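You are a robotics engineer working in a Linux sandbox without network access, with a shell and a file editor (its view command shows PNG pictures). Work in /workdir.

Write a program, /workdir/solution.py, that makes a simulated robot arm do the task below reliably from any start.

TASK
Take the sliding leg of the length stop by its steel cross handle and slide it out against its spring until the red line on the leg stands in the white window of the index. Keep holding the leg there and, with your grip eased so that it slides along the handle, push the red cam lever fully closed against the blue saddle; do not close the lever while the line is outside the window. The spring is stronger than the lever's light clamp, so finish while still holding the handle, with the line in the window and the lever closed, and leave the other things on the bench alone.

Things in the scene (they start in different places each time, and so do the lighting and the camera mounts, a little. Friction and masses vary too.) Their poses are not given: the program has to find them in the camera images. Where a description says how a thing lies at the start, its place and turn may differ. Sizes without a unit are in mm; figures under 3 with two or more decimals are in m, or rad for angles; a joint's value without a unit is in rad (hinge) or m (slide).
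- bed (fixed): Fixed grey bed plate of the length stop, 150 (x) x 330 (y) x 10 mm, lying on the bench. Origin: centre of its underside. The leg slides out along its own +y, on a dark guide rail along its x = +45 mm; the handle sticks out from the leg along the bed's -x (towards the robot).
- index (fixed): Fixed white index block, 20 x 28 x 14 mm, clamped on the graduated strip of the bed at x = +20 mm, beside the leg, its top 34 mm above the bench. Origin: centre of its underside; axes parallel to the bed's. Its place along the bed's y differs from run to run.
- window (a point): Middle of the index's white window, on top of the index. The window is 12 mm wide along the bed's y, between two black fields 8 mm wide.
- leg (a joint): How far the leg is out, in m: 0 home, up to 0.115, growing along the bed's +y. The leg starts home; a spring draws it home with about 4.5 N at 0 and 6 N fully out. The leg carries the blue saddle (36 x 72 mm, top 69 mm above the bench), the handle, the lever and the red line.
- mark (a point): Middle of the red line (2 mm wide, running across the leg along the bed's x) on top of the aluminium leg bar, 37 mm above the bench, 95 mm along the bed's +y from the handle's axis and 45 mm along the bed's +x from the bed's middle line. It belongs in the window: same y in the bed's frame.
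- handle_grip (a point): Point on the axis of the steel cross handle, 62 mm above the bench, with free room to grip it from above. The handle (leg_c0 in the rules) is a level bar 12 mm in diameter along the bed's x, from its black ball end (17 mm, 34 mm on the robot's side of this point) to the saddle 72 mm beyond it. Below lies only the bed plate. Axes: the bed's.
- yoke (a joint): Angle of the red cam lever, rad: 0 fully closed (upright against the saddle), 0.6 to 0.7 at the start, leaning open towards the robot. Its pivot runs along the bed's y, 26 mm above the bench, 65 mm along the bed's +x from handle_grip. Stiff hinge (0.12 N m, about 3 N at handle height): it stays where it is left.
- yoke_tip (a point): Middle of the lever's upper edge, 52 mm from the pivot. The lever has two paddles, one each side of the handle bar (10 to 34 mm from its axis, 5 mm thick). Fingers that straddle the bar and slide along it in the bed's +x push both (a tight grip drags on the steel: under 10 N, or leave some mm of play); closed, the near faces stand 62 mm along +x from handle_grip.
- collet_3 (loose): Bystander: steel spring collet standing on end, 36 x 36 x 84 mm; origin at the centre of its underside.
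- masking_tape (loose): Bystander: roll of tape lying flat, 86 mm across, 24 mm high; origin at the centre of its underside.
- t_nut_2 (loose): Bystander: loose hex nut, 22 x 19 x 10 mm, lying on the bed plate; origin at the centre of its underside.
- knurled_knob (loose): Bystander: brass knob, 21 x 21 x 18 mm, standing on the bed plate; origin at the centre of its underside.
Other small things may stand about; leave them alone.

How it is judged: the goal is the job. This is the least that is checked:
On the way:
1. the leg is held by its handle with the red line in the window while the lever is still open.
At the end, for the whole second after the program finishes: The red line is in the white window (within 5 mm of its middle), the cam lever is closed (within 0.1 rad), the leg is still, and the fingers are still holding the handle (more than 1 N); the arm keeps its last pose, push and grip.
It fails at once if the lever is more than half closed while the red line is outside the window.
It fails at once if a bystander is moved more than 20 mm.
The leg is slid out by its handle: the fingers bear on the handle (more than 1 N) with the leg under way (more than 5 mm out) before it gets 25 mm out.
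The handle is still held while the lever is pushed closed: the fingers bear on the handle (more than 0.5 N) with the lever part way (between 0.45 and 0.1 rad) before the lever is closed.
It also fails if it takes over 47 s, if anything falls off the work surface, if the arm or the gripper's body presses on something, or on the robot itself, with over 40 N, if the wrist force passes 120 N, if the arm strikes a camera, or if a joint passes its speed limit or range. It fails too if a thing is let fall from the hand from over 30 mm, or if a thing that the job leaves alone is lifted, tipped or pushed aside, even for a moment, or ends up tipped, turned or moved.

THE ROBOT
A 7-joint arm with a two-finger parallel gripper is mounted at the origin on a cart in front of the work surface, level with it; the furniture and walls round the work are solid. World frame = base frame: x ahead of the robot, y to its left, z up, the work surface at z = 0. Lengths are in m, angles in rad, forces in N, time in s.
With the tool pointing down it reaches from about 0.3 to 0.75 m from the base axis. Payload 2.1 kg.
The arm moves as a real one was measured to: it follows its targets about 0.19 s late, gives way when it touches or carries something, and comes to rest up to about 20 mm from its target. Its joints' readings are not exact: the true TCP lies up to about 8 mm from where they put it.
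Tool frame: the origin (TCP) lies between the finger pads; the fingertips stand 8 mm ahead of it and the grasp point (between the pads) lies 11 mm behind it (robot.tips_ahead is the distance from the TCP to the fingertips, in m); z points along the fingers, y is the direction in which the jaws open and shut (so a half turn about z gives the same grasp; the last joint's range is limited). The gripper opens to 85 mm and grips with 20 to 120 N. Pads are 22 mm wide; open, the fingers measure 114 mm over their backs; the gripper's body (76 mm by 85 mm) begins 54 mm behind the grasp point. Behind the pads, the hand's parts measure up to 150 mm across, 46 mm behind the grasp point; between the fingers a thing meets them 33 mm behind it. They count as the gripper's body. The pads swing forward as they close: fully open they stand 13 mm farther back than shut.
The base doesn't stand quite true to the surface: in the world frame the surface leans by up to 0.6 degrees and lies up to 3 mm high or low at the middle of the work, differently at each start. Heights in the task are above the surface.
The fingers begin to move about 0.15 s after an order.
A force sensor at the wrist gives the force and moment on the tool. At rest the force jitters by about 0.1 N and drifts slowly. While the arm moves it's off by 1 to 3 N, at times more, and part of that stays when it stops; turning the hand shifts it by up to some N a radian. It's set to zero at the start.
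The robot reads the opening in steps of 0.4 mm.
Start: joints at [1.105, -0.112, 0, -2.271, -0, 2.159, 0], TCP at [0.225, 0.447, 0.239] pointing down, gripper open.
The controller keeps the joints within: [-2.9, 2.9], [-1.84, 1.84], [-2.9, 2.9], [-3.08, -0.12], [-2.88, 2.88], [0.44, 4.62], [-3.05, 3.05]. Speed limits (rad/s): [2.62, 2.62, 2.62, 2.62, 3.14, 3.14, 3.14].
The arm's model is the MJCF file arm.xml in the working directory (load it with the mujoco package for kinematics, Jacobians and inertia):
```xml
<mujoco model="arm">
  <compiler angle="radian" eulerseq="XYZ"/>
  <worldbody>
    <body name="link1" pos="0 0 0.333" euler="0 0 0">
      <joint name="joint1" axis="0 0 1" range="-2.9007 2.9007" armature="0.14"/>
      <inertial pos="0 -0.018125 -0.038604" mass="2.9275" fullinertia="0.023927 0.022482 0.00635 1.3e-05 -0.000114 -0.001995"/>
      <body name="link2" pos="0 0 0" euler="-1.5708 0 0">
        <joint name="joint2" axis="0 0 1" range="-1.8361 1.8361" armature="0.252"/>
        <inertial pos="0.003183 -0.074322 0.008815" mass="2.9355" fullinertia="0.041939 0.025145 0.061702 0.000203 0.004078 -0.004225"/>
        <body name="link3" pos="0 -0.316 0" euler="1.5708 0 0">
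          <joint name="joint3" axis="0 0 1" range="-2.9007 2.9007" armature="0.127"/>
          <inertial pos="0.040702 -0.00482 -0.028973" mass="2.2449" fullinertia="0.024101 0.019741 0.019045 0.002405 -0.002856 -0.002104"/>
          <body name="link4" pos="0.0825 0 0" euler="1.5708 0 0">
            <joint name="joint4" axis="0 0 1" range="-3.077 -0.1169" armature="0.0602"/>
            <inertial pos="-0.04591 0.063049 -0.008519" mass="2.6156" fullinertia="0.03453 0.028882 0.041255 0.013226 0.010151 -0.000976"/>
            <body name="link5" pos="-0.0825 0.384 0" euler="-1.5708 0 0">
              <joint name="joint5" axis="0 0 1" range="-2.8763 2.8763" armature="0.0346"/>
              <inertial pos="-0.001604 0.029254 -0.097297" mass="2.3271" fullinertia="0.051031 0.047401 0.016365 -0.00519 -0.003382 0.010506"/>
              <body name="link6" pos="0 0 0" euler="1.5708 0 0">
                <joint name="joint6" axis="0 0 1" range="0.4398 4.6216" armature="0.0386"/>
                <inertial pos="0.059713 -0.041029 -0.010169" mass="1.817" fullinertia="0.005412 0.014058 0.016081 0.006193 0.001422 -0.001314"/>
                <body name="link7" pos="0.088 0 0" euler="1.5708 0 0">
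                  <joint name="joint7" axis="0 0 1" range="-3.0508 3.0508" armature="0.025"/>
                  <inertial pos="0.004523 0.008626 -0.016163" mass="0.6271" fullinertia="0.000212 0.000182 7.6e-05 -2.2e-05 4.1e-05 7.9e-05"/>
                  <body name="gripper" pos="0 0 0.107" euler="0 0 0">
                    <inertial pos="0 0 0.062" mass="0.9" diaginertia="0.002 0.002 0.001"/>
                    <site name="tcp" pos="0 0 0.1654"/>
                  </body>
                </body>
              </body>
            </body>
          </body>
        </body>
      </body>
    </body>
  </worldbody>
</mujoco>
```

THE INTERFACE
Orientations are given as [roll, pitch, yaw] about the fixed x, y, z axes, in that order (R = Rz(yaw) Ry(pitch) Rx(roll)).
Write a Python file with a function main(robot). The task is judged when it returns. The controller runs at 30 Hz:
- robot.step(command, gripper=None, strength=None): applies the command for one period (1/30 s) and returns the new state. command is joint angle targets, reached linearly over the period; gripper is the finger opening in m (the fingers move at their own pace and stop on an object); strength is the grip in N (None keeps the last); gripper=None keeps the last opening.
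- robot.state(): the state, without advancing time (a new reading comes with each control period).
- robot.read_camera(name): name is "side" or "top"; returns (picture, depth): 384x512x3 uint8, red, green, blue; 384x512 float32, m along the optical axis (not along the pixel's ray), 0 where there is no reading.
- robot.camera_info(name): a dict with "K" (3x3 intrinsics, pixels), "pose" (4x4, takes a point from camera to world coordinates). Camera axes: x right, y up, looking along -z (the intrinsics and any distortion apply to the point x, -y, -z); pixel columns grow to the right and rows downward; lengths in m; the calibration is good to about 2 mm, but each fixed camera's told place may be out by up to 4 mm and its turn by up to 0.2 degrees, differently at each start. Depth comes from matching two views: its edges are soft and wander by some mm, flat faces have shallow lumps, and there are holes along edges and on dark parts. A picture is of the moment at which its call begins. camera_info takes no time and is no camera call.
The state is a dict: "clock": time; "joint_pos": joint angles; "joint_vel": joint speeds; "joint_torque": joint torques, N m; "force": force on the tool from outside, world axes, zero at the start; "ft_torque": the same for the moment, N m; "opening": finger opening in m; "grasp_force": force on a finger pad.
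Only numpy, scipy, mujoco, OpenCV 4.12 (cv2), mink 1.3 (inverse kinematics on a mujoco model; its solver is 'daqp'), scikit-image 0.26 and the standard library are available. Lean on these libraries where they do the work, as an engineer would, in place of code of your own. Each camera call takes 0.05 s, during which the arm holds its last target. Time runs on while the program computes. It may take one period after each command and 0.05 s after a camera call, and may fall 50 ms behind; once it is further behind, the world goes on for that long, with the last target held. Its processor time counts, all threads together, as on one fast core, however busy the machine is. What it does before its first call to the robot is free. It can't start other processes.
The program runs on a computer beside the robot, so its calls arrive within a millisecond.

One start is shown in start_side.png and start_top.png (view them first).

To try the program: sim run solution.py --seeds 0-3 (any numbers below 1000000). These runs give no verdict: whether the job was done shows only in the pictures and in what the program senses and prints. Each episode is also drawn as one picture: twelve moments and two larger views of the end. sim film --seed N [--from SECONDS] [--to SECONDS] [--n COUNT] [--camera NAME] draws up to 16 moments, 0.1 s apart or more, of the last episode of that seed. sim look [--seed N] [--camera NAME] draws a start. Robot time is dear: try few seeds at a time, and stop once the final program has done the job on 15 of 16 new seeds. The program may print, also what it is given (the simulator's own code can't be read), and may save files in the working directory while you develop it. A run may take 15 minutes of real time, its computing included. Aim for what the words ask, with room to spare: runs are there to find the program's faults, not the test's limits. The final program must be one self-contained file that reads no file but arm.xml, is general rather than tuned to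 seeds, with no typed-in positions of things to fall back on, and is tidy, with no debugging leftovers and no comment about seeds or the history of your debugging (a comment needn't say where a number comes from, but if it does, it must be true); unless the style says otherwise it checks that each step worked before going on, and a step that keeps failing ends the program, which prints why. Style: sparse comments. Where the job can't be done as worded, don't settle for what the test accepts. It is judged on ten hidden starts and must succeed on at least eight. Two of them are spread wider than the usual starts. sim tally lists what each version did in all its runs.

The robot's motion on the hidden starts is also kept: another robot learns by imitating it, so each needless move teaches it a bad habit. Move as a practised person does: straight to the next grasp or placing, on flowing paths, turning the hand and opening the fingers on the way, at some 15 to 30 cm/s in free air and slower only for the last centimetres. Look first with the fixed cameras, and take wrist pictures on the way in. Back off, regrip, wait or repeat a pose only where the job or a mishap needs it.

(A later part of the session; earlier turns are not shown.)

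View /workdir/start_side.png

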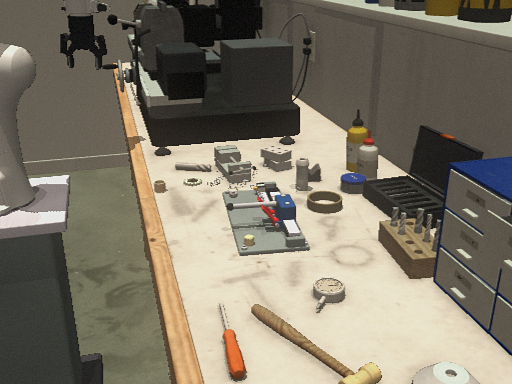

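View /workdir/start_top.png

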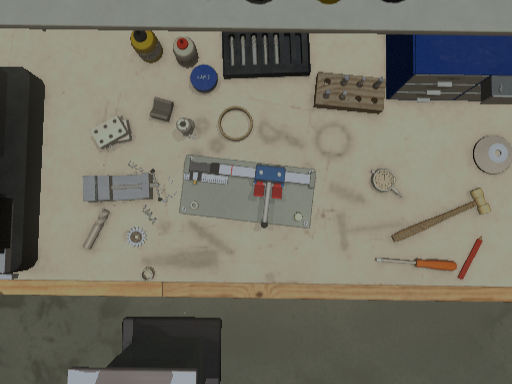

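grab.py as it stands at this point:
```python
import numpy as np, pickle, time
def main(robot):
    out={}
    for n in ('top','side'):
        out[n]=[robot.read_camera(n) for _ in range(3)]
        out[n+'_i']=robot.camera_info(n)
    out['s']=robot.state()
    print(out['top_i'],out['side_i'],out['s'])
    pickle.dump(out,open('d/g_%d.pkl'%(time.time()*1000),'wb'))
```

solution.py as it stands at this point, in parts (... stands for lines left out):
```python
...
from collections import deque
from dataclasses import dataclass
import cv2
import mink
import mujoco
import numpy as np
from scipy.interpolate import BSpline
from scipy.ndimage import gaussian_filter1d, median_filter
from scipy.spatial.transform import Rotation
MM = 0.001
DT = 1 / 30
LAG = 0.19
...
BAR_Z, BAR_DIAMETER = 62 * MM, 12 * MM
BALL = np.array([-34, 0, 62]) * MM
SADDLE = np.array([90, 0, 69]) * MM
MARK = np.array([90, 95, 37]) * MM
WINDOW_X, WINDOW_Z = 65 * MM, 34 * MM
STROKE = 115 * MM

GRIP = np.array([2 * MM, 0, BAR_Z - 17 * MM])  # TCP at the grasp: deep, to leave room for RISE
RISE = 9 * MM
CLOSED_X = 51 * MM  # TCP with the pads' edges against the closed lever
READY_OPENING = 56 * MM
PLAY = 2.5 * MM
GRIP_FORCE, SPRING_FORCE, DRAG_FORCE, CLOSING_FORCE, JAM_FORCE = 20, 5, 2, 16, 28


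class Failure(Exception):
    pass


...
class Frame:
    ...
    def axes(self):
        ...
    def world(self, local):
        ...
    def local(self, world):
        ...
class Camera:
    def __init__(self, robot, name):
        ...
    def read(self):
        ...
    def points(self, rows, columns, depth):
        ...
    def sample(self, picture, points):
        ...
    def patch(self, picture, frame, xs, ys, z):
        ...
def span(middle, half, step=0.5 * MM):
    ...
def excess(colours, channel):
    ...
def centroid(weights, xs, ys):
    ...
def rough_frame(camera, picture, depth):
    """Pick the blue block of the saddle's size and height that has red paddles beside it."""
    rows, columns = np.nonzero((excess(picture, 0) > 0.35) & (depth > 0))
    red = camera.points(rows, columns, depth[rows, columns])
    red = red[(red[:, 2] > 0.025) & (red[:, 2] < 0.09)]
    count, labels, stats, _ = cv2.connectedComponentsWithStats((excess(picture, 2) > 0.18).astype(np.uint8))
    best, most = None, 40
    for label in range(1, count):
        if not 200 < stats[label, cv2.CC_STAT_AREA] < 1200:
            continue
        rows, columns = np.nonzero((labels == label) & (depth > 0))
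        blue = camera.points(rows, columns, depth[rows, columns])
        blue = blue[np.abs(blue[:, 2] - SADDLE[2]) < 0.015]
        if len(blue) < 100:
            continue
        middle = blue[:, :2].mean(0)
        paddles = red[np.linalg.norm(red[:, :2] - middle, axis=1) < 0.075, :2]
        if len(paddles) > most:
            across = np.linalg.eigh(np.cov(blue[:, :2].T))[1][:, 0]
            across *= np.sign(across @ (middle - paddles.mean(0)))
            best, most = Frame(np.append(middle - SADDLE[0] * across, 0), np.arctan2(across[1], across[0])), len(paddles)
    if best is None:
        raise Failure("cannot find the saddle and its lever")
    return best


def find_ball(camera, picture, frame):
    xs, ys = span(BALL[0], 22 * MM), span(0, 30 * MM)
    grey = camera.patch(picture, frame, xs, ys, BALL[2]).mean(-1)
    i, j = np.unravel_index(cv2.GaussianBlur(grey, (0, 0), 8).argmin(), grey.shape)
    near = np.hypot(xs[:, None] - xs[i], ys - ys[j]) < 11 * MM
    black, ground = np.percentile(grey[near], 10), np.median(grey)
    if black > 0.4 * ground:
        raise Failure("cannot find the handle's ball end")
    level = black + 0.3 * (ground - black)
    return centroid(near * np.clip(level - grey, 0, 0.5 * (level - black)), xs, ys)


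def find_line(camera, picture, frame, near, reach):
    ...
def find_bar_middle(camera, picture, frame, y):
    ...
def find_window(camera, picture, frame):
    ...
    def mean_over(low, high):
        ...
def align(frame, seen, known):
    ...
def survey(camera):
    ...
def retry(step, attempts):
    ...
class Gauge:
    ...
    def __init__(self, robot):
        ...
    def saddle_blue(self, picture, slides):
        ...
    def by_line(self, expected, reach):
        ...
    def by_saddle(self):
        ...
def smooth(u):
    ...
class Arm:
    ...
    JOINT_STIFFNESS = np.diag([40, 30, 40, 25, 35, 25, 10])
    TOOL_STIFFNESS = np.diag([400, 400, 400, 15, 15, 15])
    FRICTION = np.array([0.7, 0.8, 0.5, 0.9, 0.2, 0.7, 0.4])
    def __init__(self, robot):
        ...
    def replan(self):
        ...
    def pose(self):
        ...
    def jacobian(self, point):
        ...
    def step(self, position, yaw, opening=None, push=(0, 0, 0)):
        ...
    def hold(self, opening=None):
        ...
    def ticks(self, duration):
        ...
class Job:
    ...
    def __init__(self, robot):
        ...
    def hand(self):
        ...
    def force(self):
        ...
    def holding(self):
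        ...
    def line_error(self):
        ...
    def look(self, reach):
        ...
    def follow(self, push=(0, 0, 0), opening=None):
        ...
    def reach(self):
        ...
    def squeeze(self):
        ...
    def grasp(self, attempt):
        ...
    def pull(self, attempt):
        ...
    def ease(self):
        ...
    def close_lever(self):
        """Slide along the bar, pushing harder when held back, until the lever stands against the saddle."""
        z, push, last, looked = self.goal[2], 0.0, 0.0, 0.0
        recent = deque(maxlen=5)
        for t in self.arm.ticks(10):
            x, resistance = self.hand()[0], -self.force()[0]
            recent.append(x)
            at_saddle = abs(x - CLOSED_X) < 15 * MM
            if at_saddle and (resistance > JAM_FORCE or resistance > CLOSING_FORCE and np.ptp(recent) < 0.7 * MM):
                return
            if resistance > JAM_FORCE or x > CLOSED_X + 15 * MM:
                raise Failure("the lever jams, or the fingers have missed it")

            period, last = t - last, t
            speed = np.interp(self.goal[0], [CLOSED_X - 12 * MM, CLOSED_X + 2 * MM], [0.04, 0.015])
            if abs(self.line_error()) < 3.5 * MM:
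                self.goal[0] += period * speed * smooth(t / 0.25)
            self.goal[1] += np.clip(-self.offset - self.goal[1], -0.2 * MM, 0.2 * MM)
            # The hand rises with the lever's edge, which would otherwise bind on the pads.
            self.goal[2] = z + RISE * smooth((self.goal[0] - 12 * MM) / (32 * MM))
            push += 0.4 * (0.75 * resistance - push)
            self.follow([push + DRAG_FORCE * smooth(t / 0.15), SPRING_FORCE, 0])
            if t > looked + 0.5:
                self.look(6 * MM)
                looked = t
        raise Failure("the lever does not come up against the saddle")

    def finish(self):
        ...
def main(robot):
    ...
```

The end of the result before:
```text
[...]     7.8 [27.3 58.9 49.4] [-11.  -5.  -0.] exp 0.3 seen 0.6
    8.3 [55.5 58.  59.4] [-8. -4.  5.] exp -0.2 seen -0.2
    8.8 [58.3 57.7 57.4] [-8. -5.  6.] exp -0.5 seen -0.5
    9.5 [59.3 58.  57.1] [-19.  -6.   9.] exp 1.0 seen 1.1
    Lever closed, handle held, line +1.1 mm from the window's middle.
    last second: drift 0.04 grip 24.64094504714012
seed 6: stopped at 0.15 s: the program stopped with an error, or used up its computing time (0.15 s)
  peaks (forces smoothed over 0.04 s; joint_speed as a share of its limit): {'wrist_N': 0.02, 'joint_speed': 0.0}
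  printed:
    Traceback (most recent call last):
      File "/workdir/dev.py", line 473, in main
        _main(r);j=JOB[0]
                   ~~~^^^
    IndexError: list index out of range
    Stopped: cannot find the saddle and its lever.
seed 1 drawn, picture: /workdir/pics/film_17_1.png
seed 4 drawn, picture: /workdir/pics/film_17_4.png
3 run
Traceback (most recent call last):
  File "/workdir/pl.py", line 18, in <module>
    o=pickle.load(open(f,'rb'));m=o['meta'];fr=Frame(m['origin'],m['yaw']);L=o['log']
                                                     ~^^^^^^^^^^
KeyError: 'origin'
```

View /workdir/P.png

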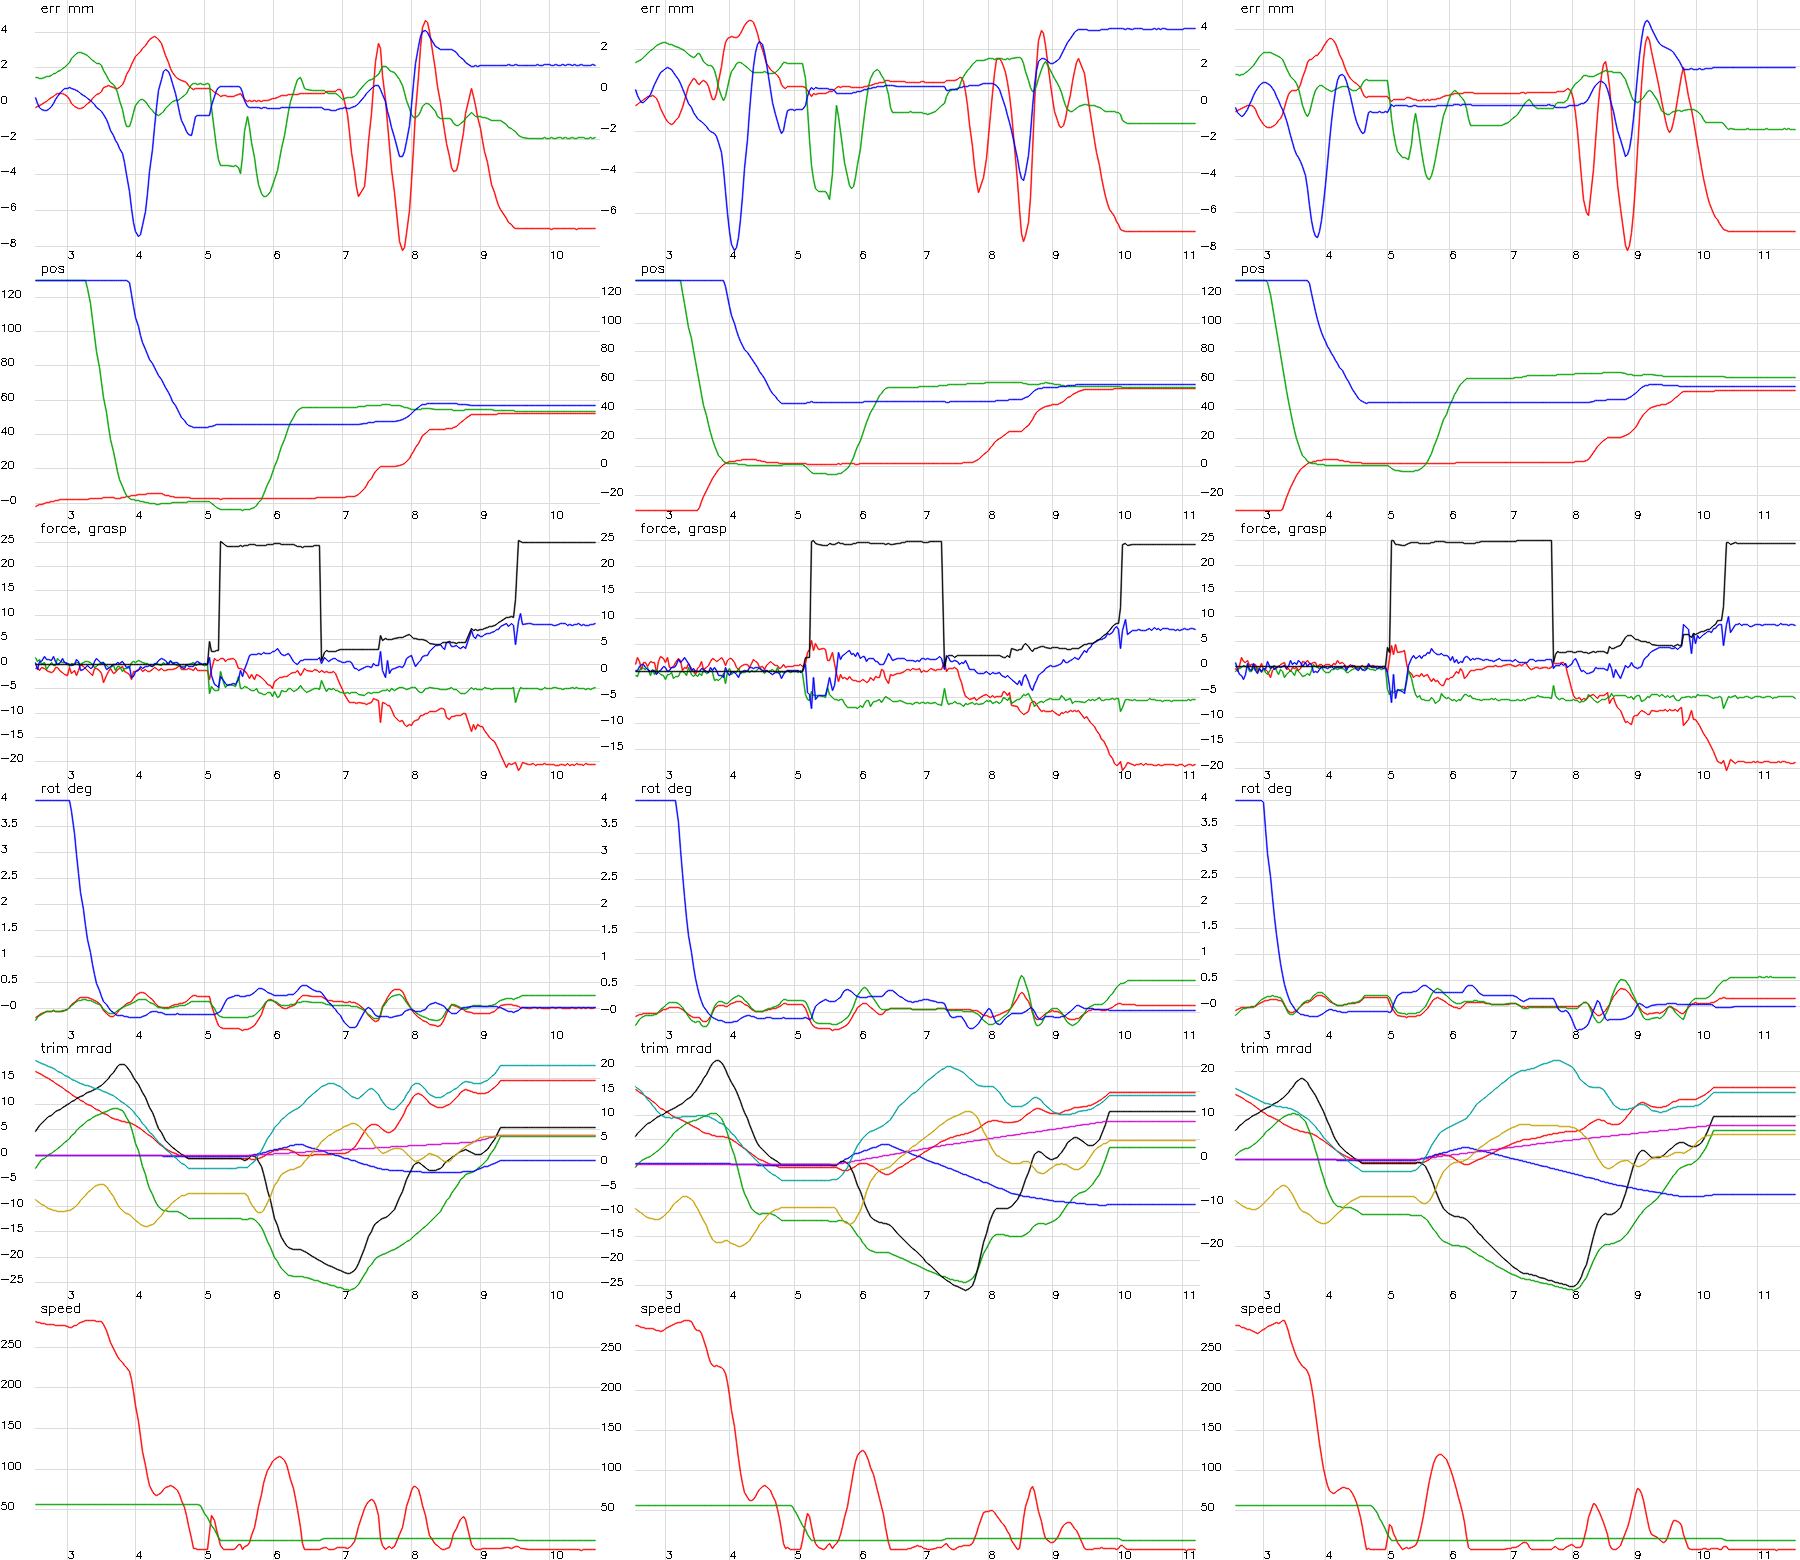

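```bash
cd /workdir; mv $(ls d/r_* | head -1) d/fail6.pkl; python pl.py 2 2.5; sed -i '/print/d; s/range(3)/range(1)/' grab.py; sim run grab.py --seeds 6-35 | grep -c ran
cat > t.py <<'E'
import pickle,glob,cv2,numpy as np,time
from solution import *
class R:
    def __init__(s,o,k=0):s.o=o;s.k=k
    def camera_info(s,n):return s.o[n+'_i']
    def read_camera(s,n):return s.o[n][s.k]
L=[]
for k,f in enumerate(sorted(glob.glob('d/g_*'))):
    o=pickle.load(open(f,'rb')); c=Camera(R(o),'top')
    try:
        r=rough_frame(c,*c.read());fr,w,l=survey(c); im=c.read()[0]
        print(k,fr.origin[:2].round(3),round(fr.yaw,2),'rough',(fr.local(r.origin)*1e3).round(0)[:2],round(r.yaw-fr.yaw,2),'travel %.1f'%((w-l)*1e3),[round(1e3*float(find_bar_middle(c,im,fr,y)),1) for y in(.11,-.07)])
        xs=span(.03,.085,.0008)[::-1];ys=span(.06,.17,.0008)[::-1]
        p=c.patch(im,fr,xs,ys,.035).astype(np.uint8).copy()
        for x,y in((.065,w),(.09,l),(0,0),(-.034,0)): cv2.drawMarker(p,(round((ys[0]-y)*1250),round((xs[0]-x)*1250)),(0,255,0),0,10,1)
    except Failure as e:
        print(k,e);p=cv2.resize(o['top'][0][0][120:270,120:420],(426,213))
    L.append(cv2.resize(p,(426,213)))
cv2.imwrite('T.png',np.vstack([np.hstack(L[i:i+4]) for i in range(0,len(L)//4*4,4)])[...,::-1])
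E
python t.py
```

View /workdir/T.png

View /workdir/P.png

```text
30
0 [ 0.543 -0.345] -0.25 rough [-2. -8.] 0.08 travel 84.1 [90.1, 90.1]
1 [ 0.44  -0.436] 0.27 rough [-1. -4.] 0.08 travel 65.4 [90.4, 90.4]
2 [ 0.479 -0.295] -0.29 rough [-0.  1.] -0.01 travel 95.2 [90.5, 90.4]
3 [ 0.503 -0.358] 0.05 rough [-2.  2.] -0.01 travel 65.4 [89.8, 91.3]
4 [ 0.51  -0.336] -0.26 rough [-2. -3.] 0.03 travel 62.5 [89.6, 90.0]
5 [ 0.485 -0.425] -0.13 rough [-1.  3.] -0.02 travel 63.0 [89.6, 90.0]
6 cannot find the saddle and its lever
7 [ 0.496 -0.381] 0.16 rough [-3. -5.] 0.05 travel 94.7 [90.3, 90.3]
8 [ 0.447 -0.326] 0.18 rough [-0. -2.] 0.02 travel 63.7 [90.4, 89.9]
9 [ 0.484 -0.405] -0.17 rough [-2. -2.] 0.04 travel 92.6 [90.1, 90.4]
10 [ 0.429 -0.456] -0.21 rough [ 0. 10.] -0.11 travel 48.3 [90.4, 90.3]
11 [ 0.501 -0.283] -0.28 rough [-2. -7.] 0.07 travel 95.3 [90.1, 90.3]
12 [ 0.537 -0.358] -0.2 rough [-0. -2.] 0.0 travel 53.9 [89.9, 91.3]
13 [ 0.441 -0.337] -0.15 rough [-0.  4.] -0.03 travel 96.9 [90.5, 90.4]
14 cannot find the saddle and its lever
15 [ 0.439 -0.323] 0.22 rough [-1. -2.] 0.02 travel 73.1 [90.4, 90.8]
16 cannot find the saddle and its lever
17 [ 0.458 -0.346] -0.09 rough [-2. -7.] 0.05 travel 41.3 [90.5, 90.8]
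18 [ 0.473 -0.324] -0.25 rough [-3.  0.] -0.01 travel 73.7 [90.0, 89.8]
19 [ 0.474 -0.425] -0.27 rough [ -1. -10.] 0.09 travel 82.8 [89.8, 90.0]
20 [ 0.41  -0.292] 0.01 rough [1. 4.] -0.02 travel 43.6 [91.0, 90.6]
21 [ 0.523 -0.376] -0.25 rough [-0.  1.] -0.02 travel 99.3 [90.5, 90.4]
22 [ 0.428 -0.333] -0.24 rough [-2.  1.] 0.0 travel 91.3 [90.6, 90.5]
23 [ 0.477 -0.343] 0.09 rough [-0.  3.] -0.01 travel 99.7 [89.8, 90.1]
24 [ 0.386 -0.455] 0.0 rough [-1. 21.] -0.21 travel 73.8 [90.0, 90.1]
25 cannot find the saddle and its lever
26 [ 0.408 -0.379] 0.12 rough [0. 8.] -0.08 travel 72.8 [90.6, 90.9]
27 [ 0.479 -0.433] -0.11 rough [-1.  7.] -0.05 travel 87.7 [90.1, 90.4]
28 [ 0.46  -0.421] -0.28 rough [-1. -1.] 0.02 travel 59.9 [90.4, 90.4]
29 [ 0.458 -0.44 ] -0.14 rough [-2.  1.] -0.01 travel 41.0 [90.0, 90.6]
30 [ 0.391 -0.438] 0.05 rough [-2. -3.] 0.03 travel 91.6 [90.5, 90.5]
31 [ 0.433 -0.371] -0.02 rough [-1. -3.] 0.03 travel 43.3 [89.3, 90.4]
32 [ 0.483 -0.358] -0.11 rough [-1. -5.] 0.08 travel 99.0 [89.9, 90.6]
33 [ 0.407 -0.298] -0.15 rough [-0. -3.] 0.02 travel 61.6 [90.1, 90.6]
34 cannot find the saddle and its lever
35 cannot find the saddle and its lever
```

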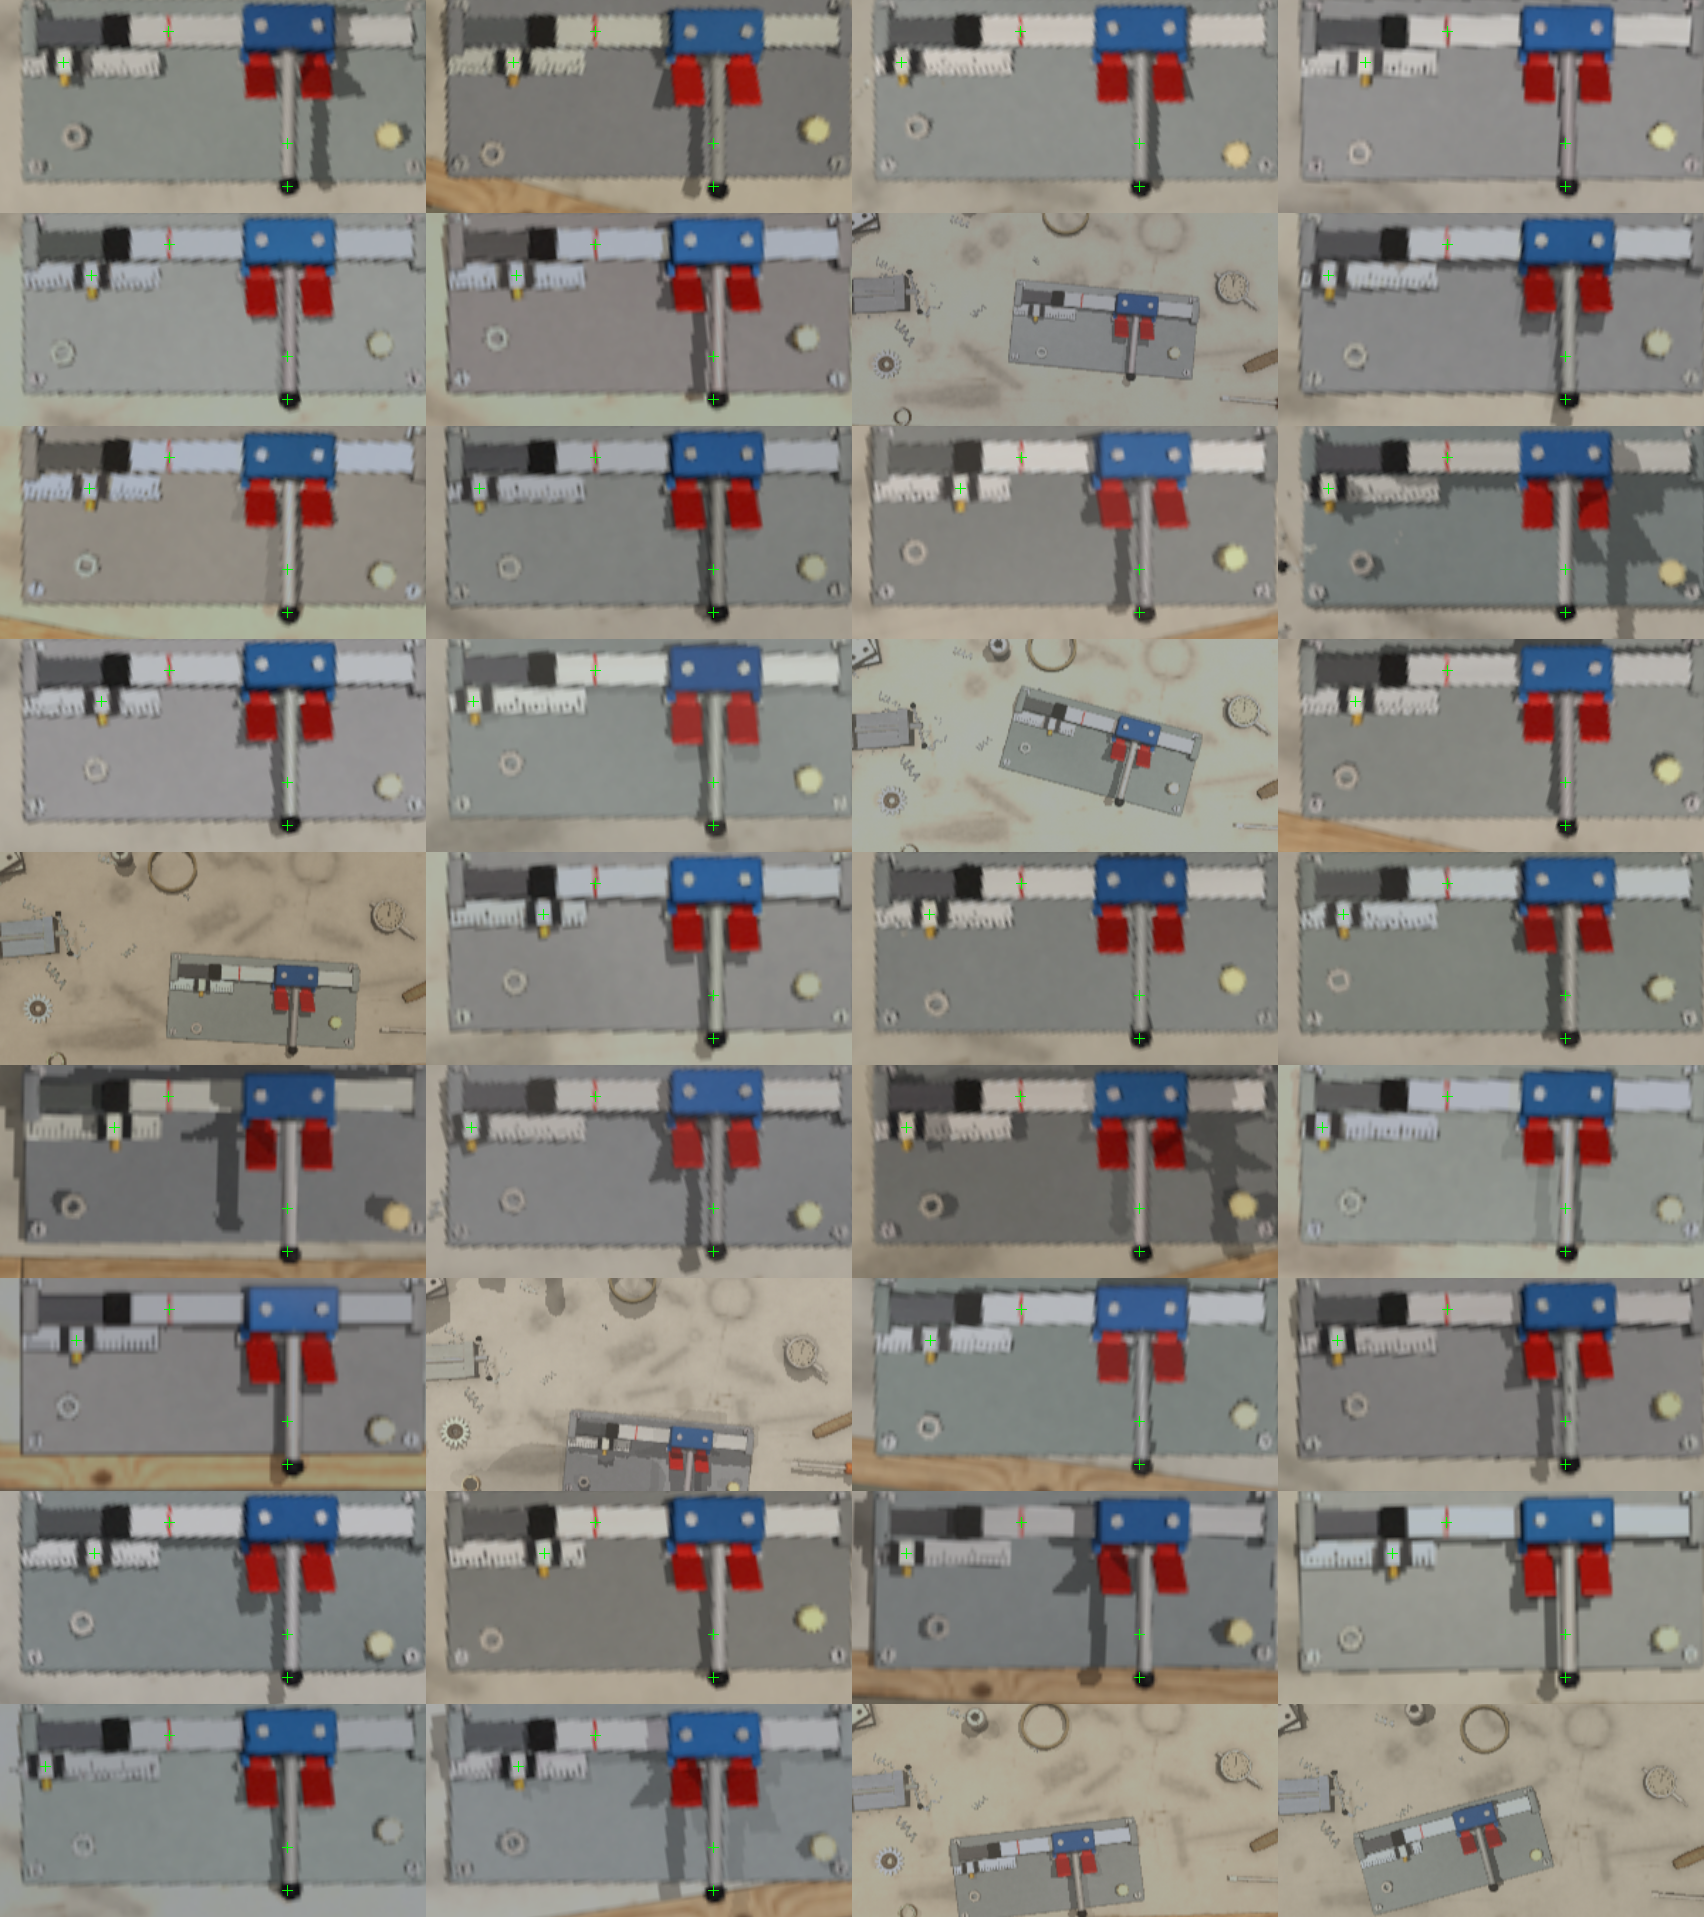

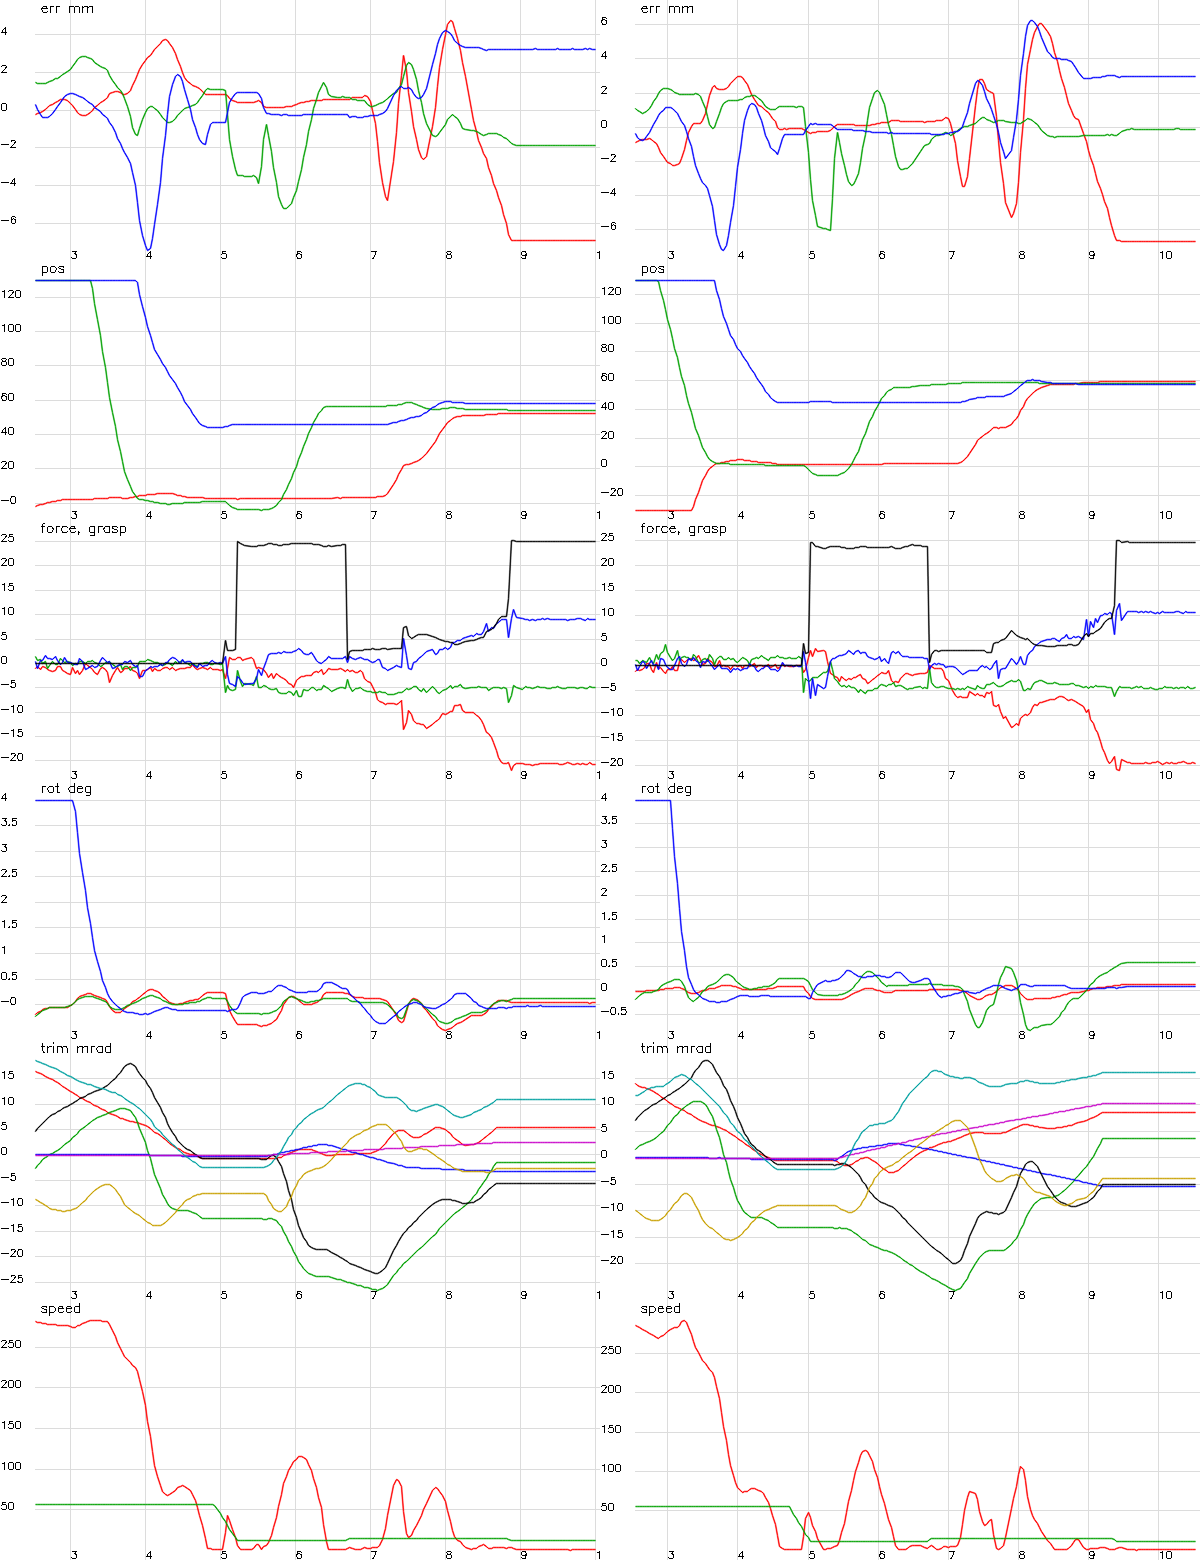

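```bash
cd /workdir; python - <<'E'
s=open('solution.py').read()
def rep(a,b):
    global s
    assert a in s,a
    s=s.replace(a,b)
rep("(excess(picture, 0) > 0.35)","(excess(picture, 0) > 0.17)")
rep("(excess(picture, 2) > 0.18)","(excess(picture, 2) > 0.11)")
rep("""        blue = blue[np.abs(blue[:, 2] - SADDLE[2]) < 0.015]
        if len(blue) < 100:
            continue
        middle = blue[:, :2].mean(0)
""","""        if len(blue) < 100 or abs(np.median(blue[:, 2]) - SADDLE[2]) > 0.02:
            continue
        rays = blue - camera.place
        blue = camera.place + rays * (SADDLE[2] - camera.place[2]) / rays[:, 2:]
        middle = blue[:, :2].mean(0)
""")
rep("push += 0.4 * (0.75 * resistance - push)","push += 0.4 * (0.55 * resistance - push)")
rep("= 20, 5, 2, 16, 28","= 20, 5, 3, 16, 28")
open('solution.py','w').write(s)
E
python t.py; cat > m.py <<'E'
exec(open('t.py').read().split('L=[]')[0])
out=[]
for k,f in enumerate(sorted(glob.glob('d/g_*'))):
    o=pickle.load(open(f,'rb')); c=Camera(R(o),'top');fr,w,l=survey(c); im=c.read()[0]
    P=lambda x,hx,y,hy,z:c.patch(im,fr,span(x*MM,hx*MM),span(y*MM,hy*MM),z*MM)
    g=P(-34,22,0,30,62).mean(-1)
    wh=P(65,5,w*1e3,4,34).mean();bl=max(P(65,5,w*1e3+s,2.5,34).mean() for s in(-10,10))
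    r=excess(P(90,8,95,12,37),0).mean(0)
    sc=Camera(R(o),'side');si=sc.read()[0]
    ga=Gauge(R(o))
    out.append([excess(P(42,5,22,8,58),0).mean(),excess(P(90,12,0,12,69),2).mean(),excess(P(90,8,65,10,37),2).mean(),excess(P(0,20,70,20,10),2).mean(),P(-34,4,0,4,62).mean()/np.median(g),(wh-bl)/(wh+bl),r.max()-np.median(r),ga.saddle.std(),ga.by_saddle()-ga.at_home])
np.set_printoptions(precision=3,suppress=True)
print('red blue barblue bedblue ball win line side');print(np.min(out,0),np.max(out,0),sep='\n')
E
python m.py
```

```text
0 [ 0.543 -0.345] -0.25 rough [-3. -3.] 0.03 travel 84.1 [90.1, 90.3]
1 [ 0.44  -0.436] 0.27 rough [-0. -1.] 0.05 travel 65.4 [90.4, 90.4]
2 [ 0.479 -0.295] -0.29 rough [-1. -2.] 0.02 travel 95.1 [90.5, 90.4]
3 [ 0.503 -0.358] 0.05 rough [-2. -1.] 0.03 travel 65.4 [89.5, 91.3]
4 [ 0.51  -0.336] -0.26 rough [-2. -0.] 0.01 travel 62.5 [89.6, 90.0]
5 [ 0.485 -0.425] -0.13 rough [-2. -3.] 0.05 travel 63.0 [89.6, 89.9]
6 [ 0.502 -0.439] -0.07 rough [-0.  9.] -0.1 travel 78.1 [90.3, 90.1]
7 [ 0.496 -0.381] 0.16 rough [-1.  1.] 0.01 travel 94.8 [90.3, 90.3]
8 [ 0.447 -0.326] 0.18 rough [-1.  2.] -0.02 travel 63.7 [90.5, 89.9]
9 [ 0.484 -0.405] -0.17 rough [-2. -3.] 0.05 travel 92.5 [90.1, 90.4]
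10 [ 0.429 -0.456] -0.21 rough [-1. -2.] 0.04 travel 48.4 [90.3, 90.3]
11 [ 0.501 -0.283] -0.28 rough [-2. -1.] 0.02 travel 95.4 [90.1, 90.3]
12 [ 0.537 -0.358] -0.2 rough [-2. -3.] 0.04 travel 53.8 [89.9, 91.3]
13 [ 0.441 -0.337] -0.15 rough [-0. -1.] 0.02 travel 96.9 [90.5, 90.4]
14 cannot find the handle's ball end
15 [ 0.439 -0.323] 0.22 rough [-1.  0.] 0.01 travel 73.2 [90.4, 90.8]
16 [ 0.432 -0.44 ] -0.08 rough [ 0. -0.] 0.01 travel 62.5 [89.9, 90.8]
17 [ 0.458 -0.346] -0.09 rough [-2. -6.] 0.06 travel 41.2 [90.6, 90.8]
18 [ 0.473 -0.324] -0.25 rough [-2.  1.] -0.0 travel 73.6 [89.9, 89.8]
19 [ 0.474 -0.425] -0.27 rough [-2. -2.] 0.04 travel 82.7 [89.8, 90.0]
20 [ 0.41  -0.292] 0.01 rough [-0. -2.] 0.04 travel 43.6 [90.9, 90.6]
21 [ 0.523 -0.376] -0.25 rough [-1.  3.] -0.02 travel 99.3 [90.5, 90.4]
22 [ 0.428 -0.333] -0.24 rough [-2. -2.] 0.03 travel 91.3 [90.6, 90.6]
23 [ 0.477 -0.343] 0.09 rough [-1.  1.] 0.0 travel 99.7 [89.8, 90.1]
24 [ 0.386 -0.455] 0.0 rough [-1. -2.] 0.04 travel 73.8 [90.0, 90.1]
25 cannot find the handle's ball end
26 [ 0.408 -0.379] 0.12 rough [-1.  3.] -0.02 travel 72.8 [90.6, 90.9]
27 [ 0.479 -0.433] -0.11 rough [-2. -1.] 0.03 travel 87.6 [90.1, 90.4]
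28 [ 0.46  -0.421] -0.28 rough [-2. -1.] 0.03 travel 59.9 [90.1, 90.4]
29 [ 0.458 -0.44 ] -0.14 rough [-1. -1.] 0.04 travel 41.0 [90.0, 90.6]
30 [ 0.391 -0.438] 0.05 rough [-1. -2.] 0.05 travel 91.5 [90.5, 90.5]
31 [ 0.433 -0.371] -0.02 rough [-2. -1.] 0.03 travel 43.3 [89.4, 90.4]
32 [ 0.483 -0.358] -0.11 rough [-1. -3.] 0.04 travel 99.0 [89.9, 90.6]
33 [ 0.407 -0.298] -0.15 rough [-0.  0.] 0.0 travel 61.6 [90.3, 90.8]
34 [ 0.412 -0.34 ] 0.09 rough [-0.  1.] -0.0 travel 86.9 [90.5, 90.6]
35 [ 0.476 -0.313] 0.27 rough [-1.  1.] -0.0 travel 40.4 [90.6, 89.6]
Traceback (most recent call last):
  File "/workdir/m.py", line 4, in <module>
    o=pickle.load(open(f,'rb')); c=Camera(R(o),'top');fr,w,l=survey(c); im=c.read()[0]
                                                             ~~~~~~^^^
  File "/workdir/solution.py", line 181, in survey
    frame = align(frame, [find_ball(camera, picture, frame), SADDLE[:2]], [BALL[:2], SADDLE[:2]])
                          ~~~~~~~~~^^^^^^^^^^^^^^^^^^^^^^^^
  File "/workdir/solution.py", line 126, in find_ball
    raise Failure("cannot find the handle's ball end")
solution.Failure: cannot find the handle's ball end
```

```bash
cd /workdir; python - <<'E'
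s=open('solution.py').read()
def rep(a,b):
    global s
    assert a in s,a
    s=s.replace(a,b)
rep("span(BALL[0], 22 * MM), span(0, 30 * MM)","span(BALL[0], 22 * MM), span(0, 36 * MM)")
rep("black > 0.4 * ground","black > 0.7 * ground")
open('solution.py','w').write(s)
E
python t.py | awk 'NR==7||NR==15||NR==26||/cannot/'; python m.py
cat > gl.py <<'E'
exec(open('t.py').read().split('L=[]')[0])
import copy
res={}
for k,f in enumerate(sorted(glob.glob('d/g_*'))):
    o=pickle.load(open(f,'rb'));fr,w,l=survey(Camera(R(o),'top'));im,d=o['top'][0]
    for n,g in dict(glare=lambda a:a*.85+25,dark=lambda a:a*.55,warm=lambda a:a*[1.1,1,.82],cold=lambda a:a*[.85,1,1.12],bright=lambda a:a*1.35).items():
        o['top']=[(np.clip(g(im.astype(float)),0,255).astype(np.uint8),d)]
        try: f2,w2,l2=survey(Camera(R(o),'top'));res.setdefault(n,[]).append([np.abs(f2.origin-fr.origin).max()*1e3,abs(f2.yaw-fr.yaw)*57,abs(w2-l2-w+l)*1e3])
        except Failure as e: print(k,n,e)
for n in res:print(n,np.max(res[n],0).round(2))
E
python gl.py
```

View /workdir/T.png

```text
6 [ 0.502 -0.439] -0.07 rough [-0.  9.] -0.1 travel 78.1 [90.3, 90.1]
14 [ 0.505 -0.404] -0.27 rough [-1.  6.] -0.07 travel 48.8 [89.9, 89.6]
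25 [ 0.381 -0.413] -0.08 rough [1. 9.] -0.08 travel 51.6 [90.6, 90.9]
red blue barblue bedblue ball win line side
[ 0.275  0.147 -0.031 -0.026  0.155  0.348  0.13   0.022  0.   ]
[0.651 0.265 0.028 0.01  0.466 0.665 0.243 0.098 0.   ]
6 warm cannot find the saddle and its lever
13 warm cannot find the saddle and its lever
14 warm cannot find the saddle and its lever
16 warm cannot find the saddle and its lever
25 warm cannot find the saddle and its lever
34 warm cannot find the saddle and its lever
35 warm cannot find the saddle and its lever
glare [0.07 0.05 0.07]
dark [0.07 0.04 0.06]
warm [0.07 0.05 0.17]
cold [0.07 0.05 0.13]
bright [0.09 0.05 0.1 ]
```

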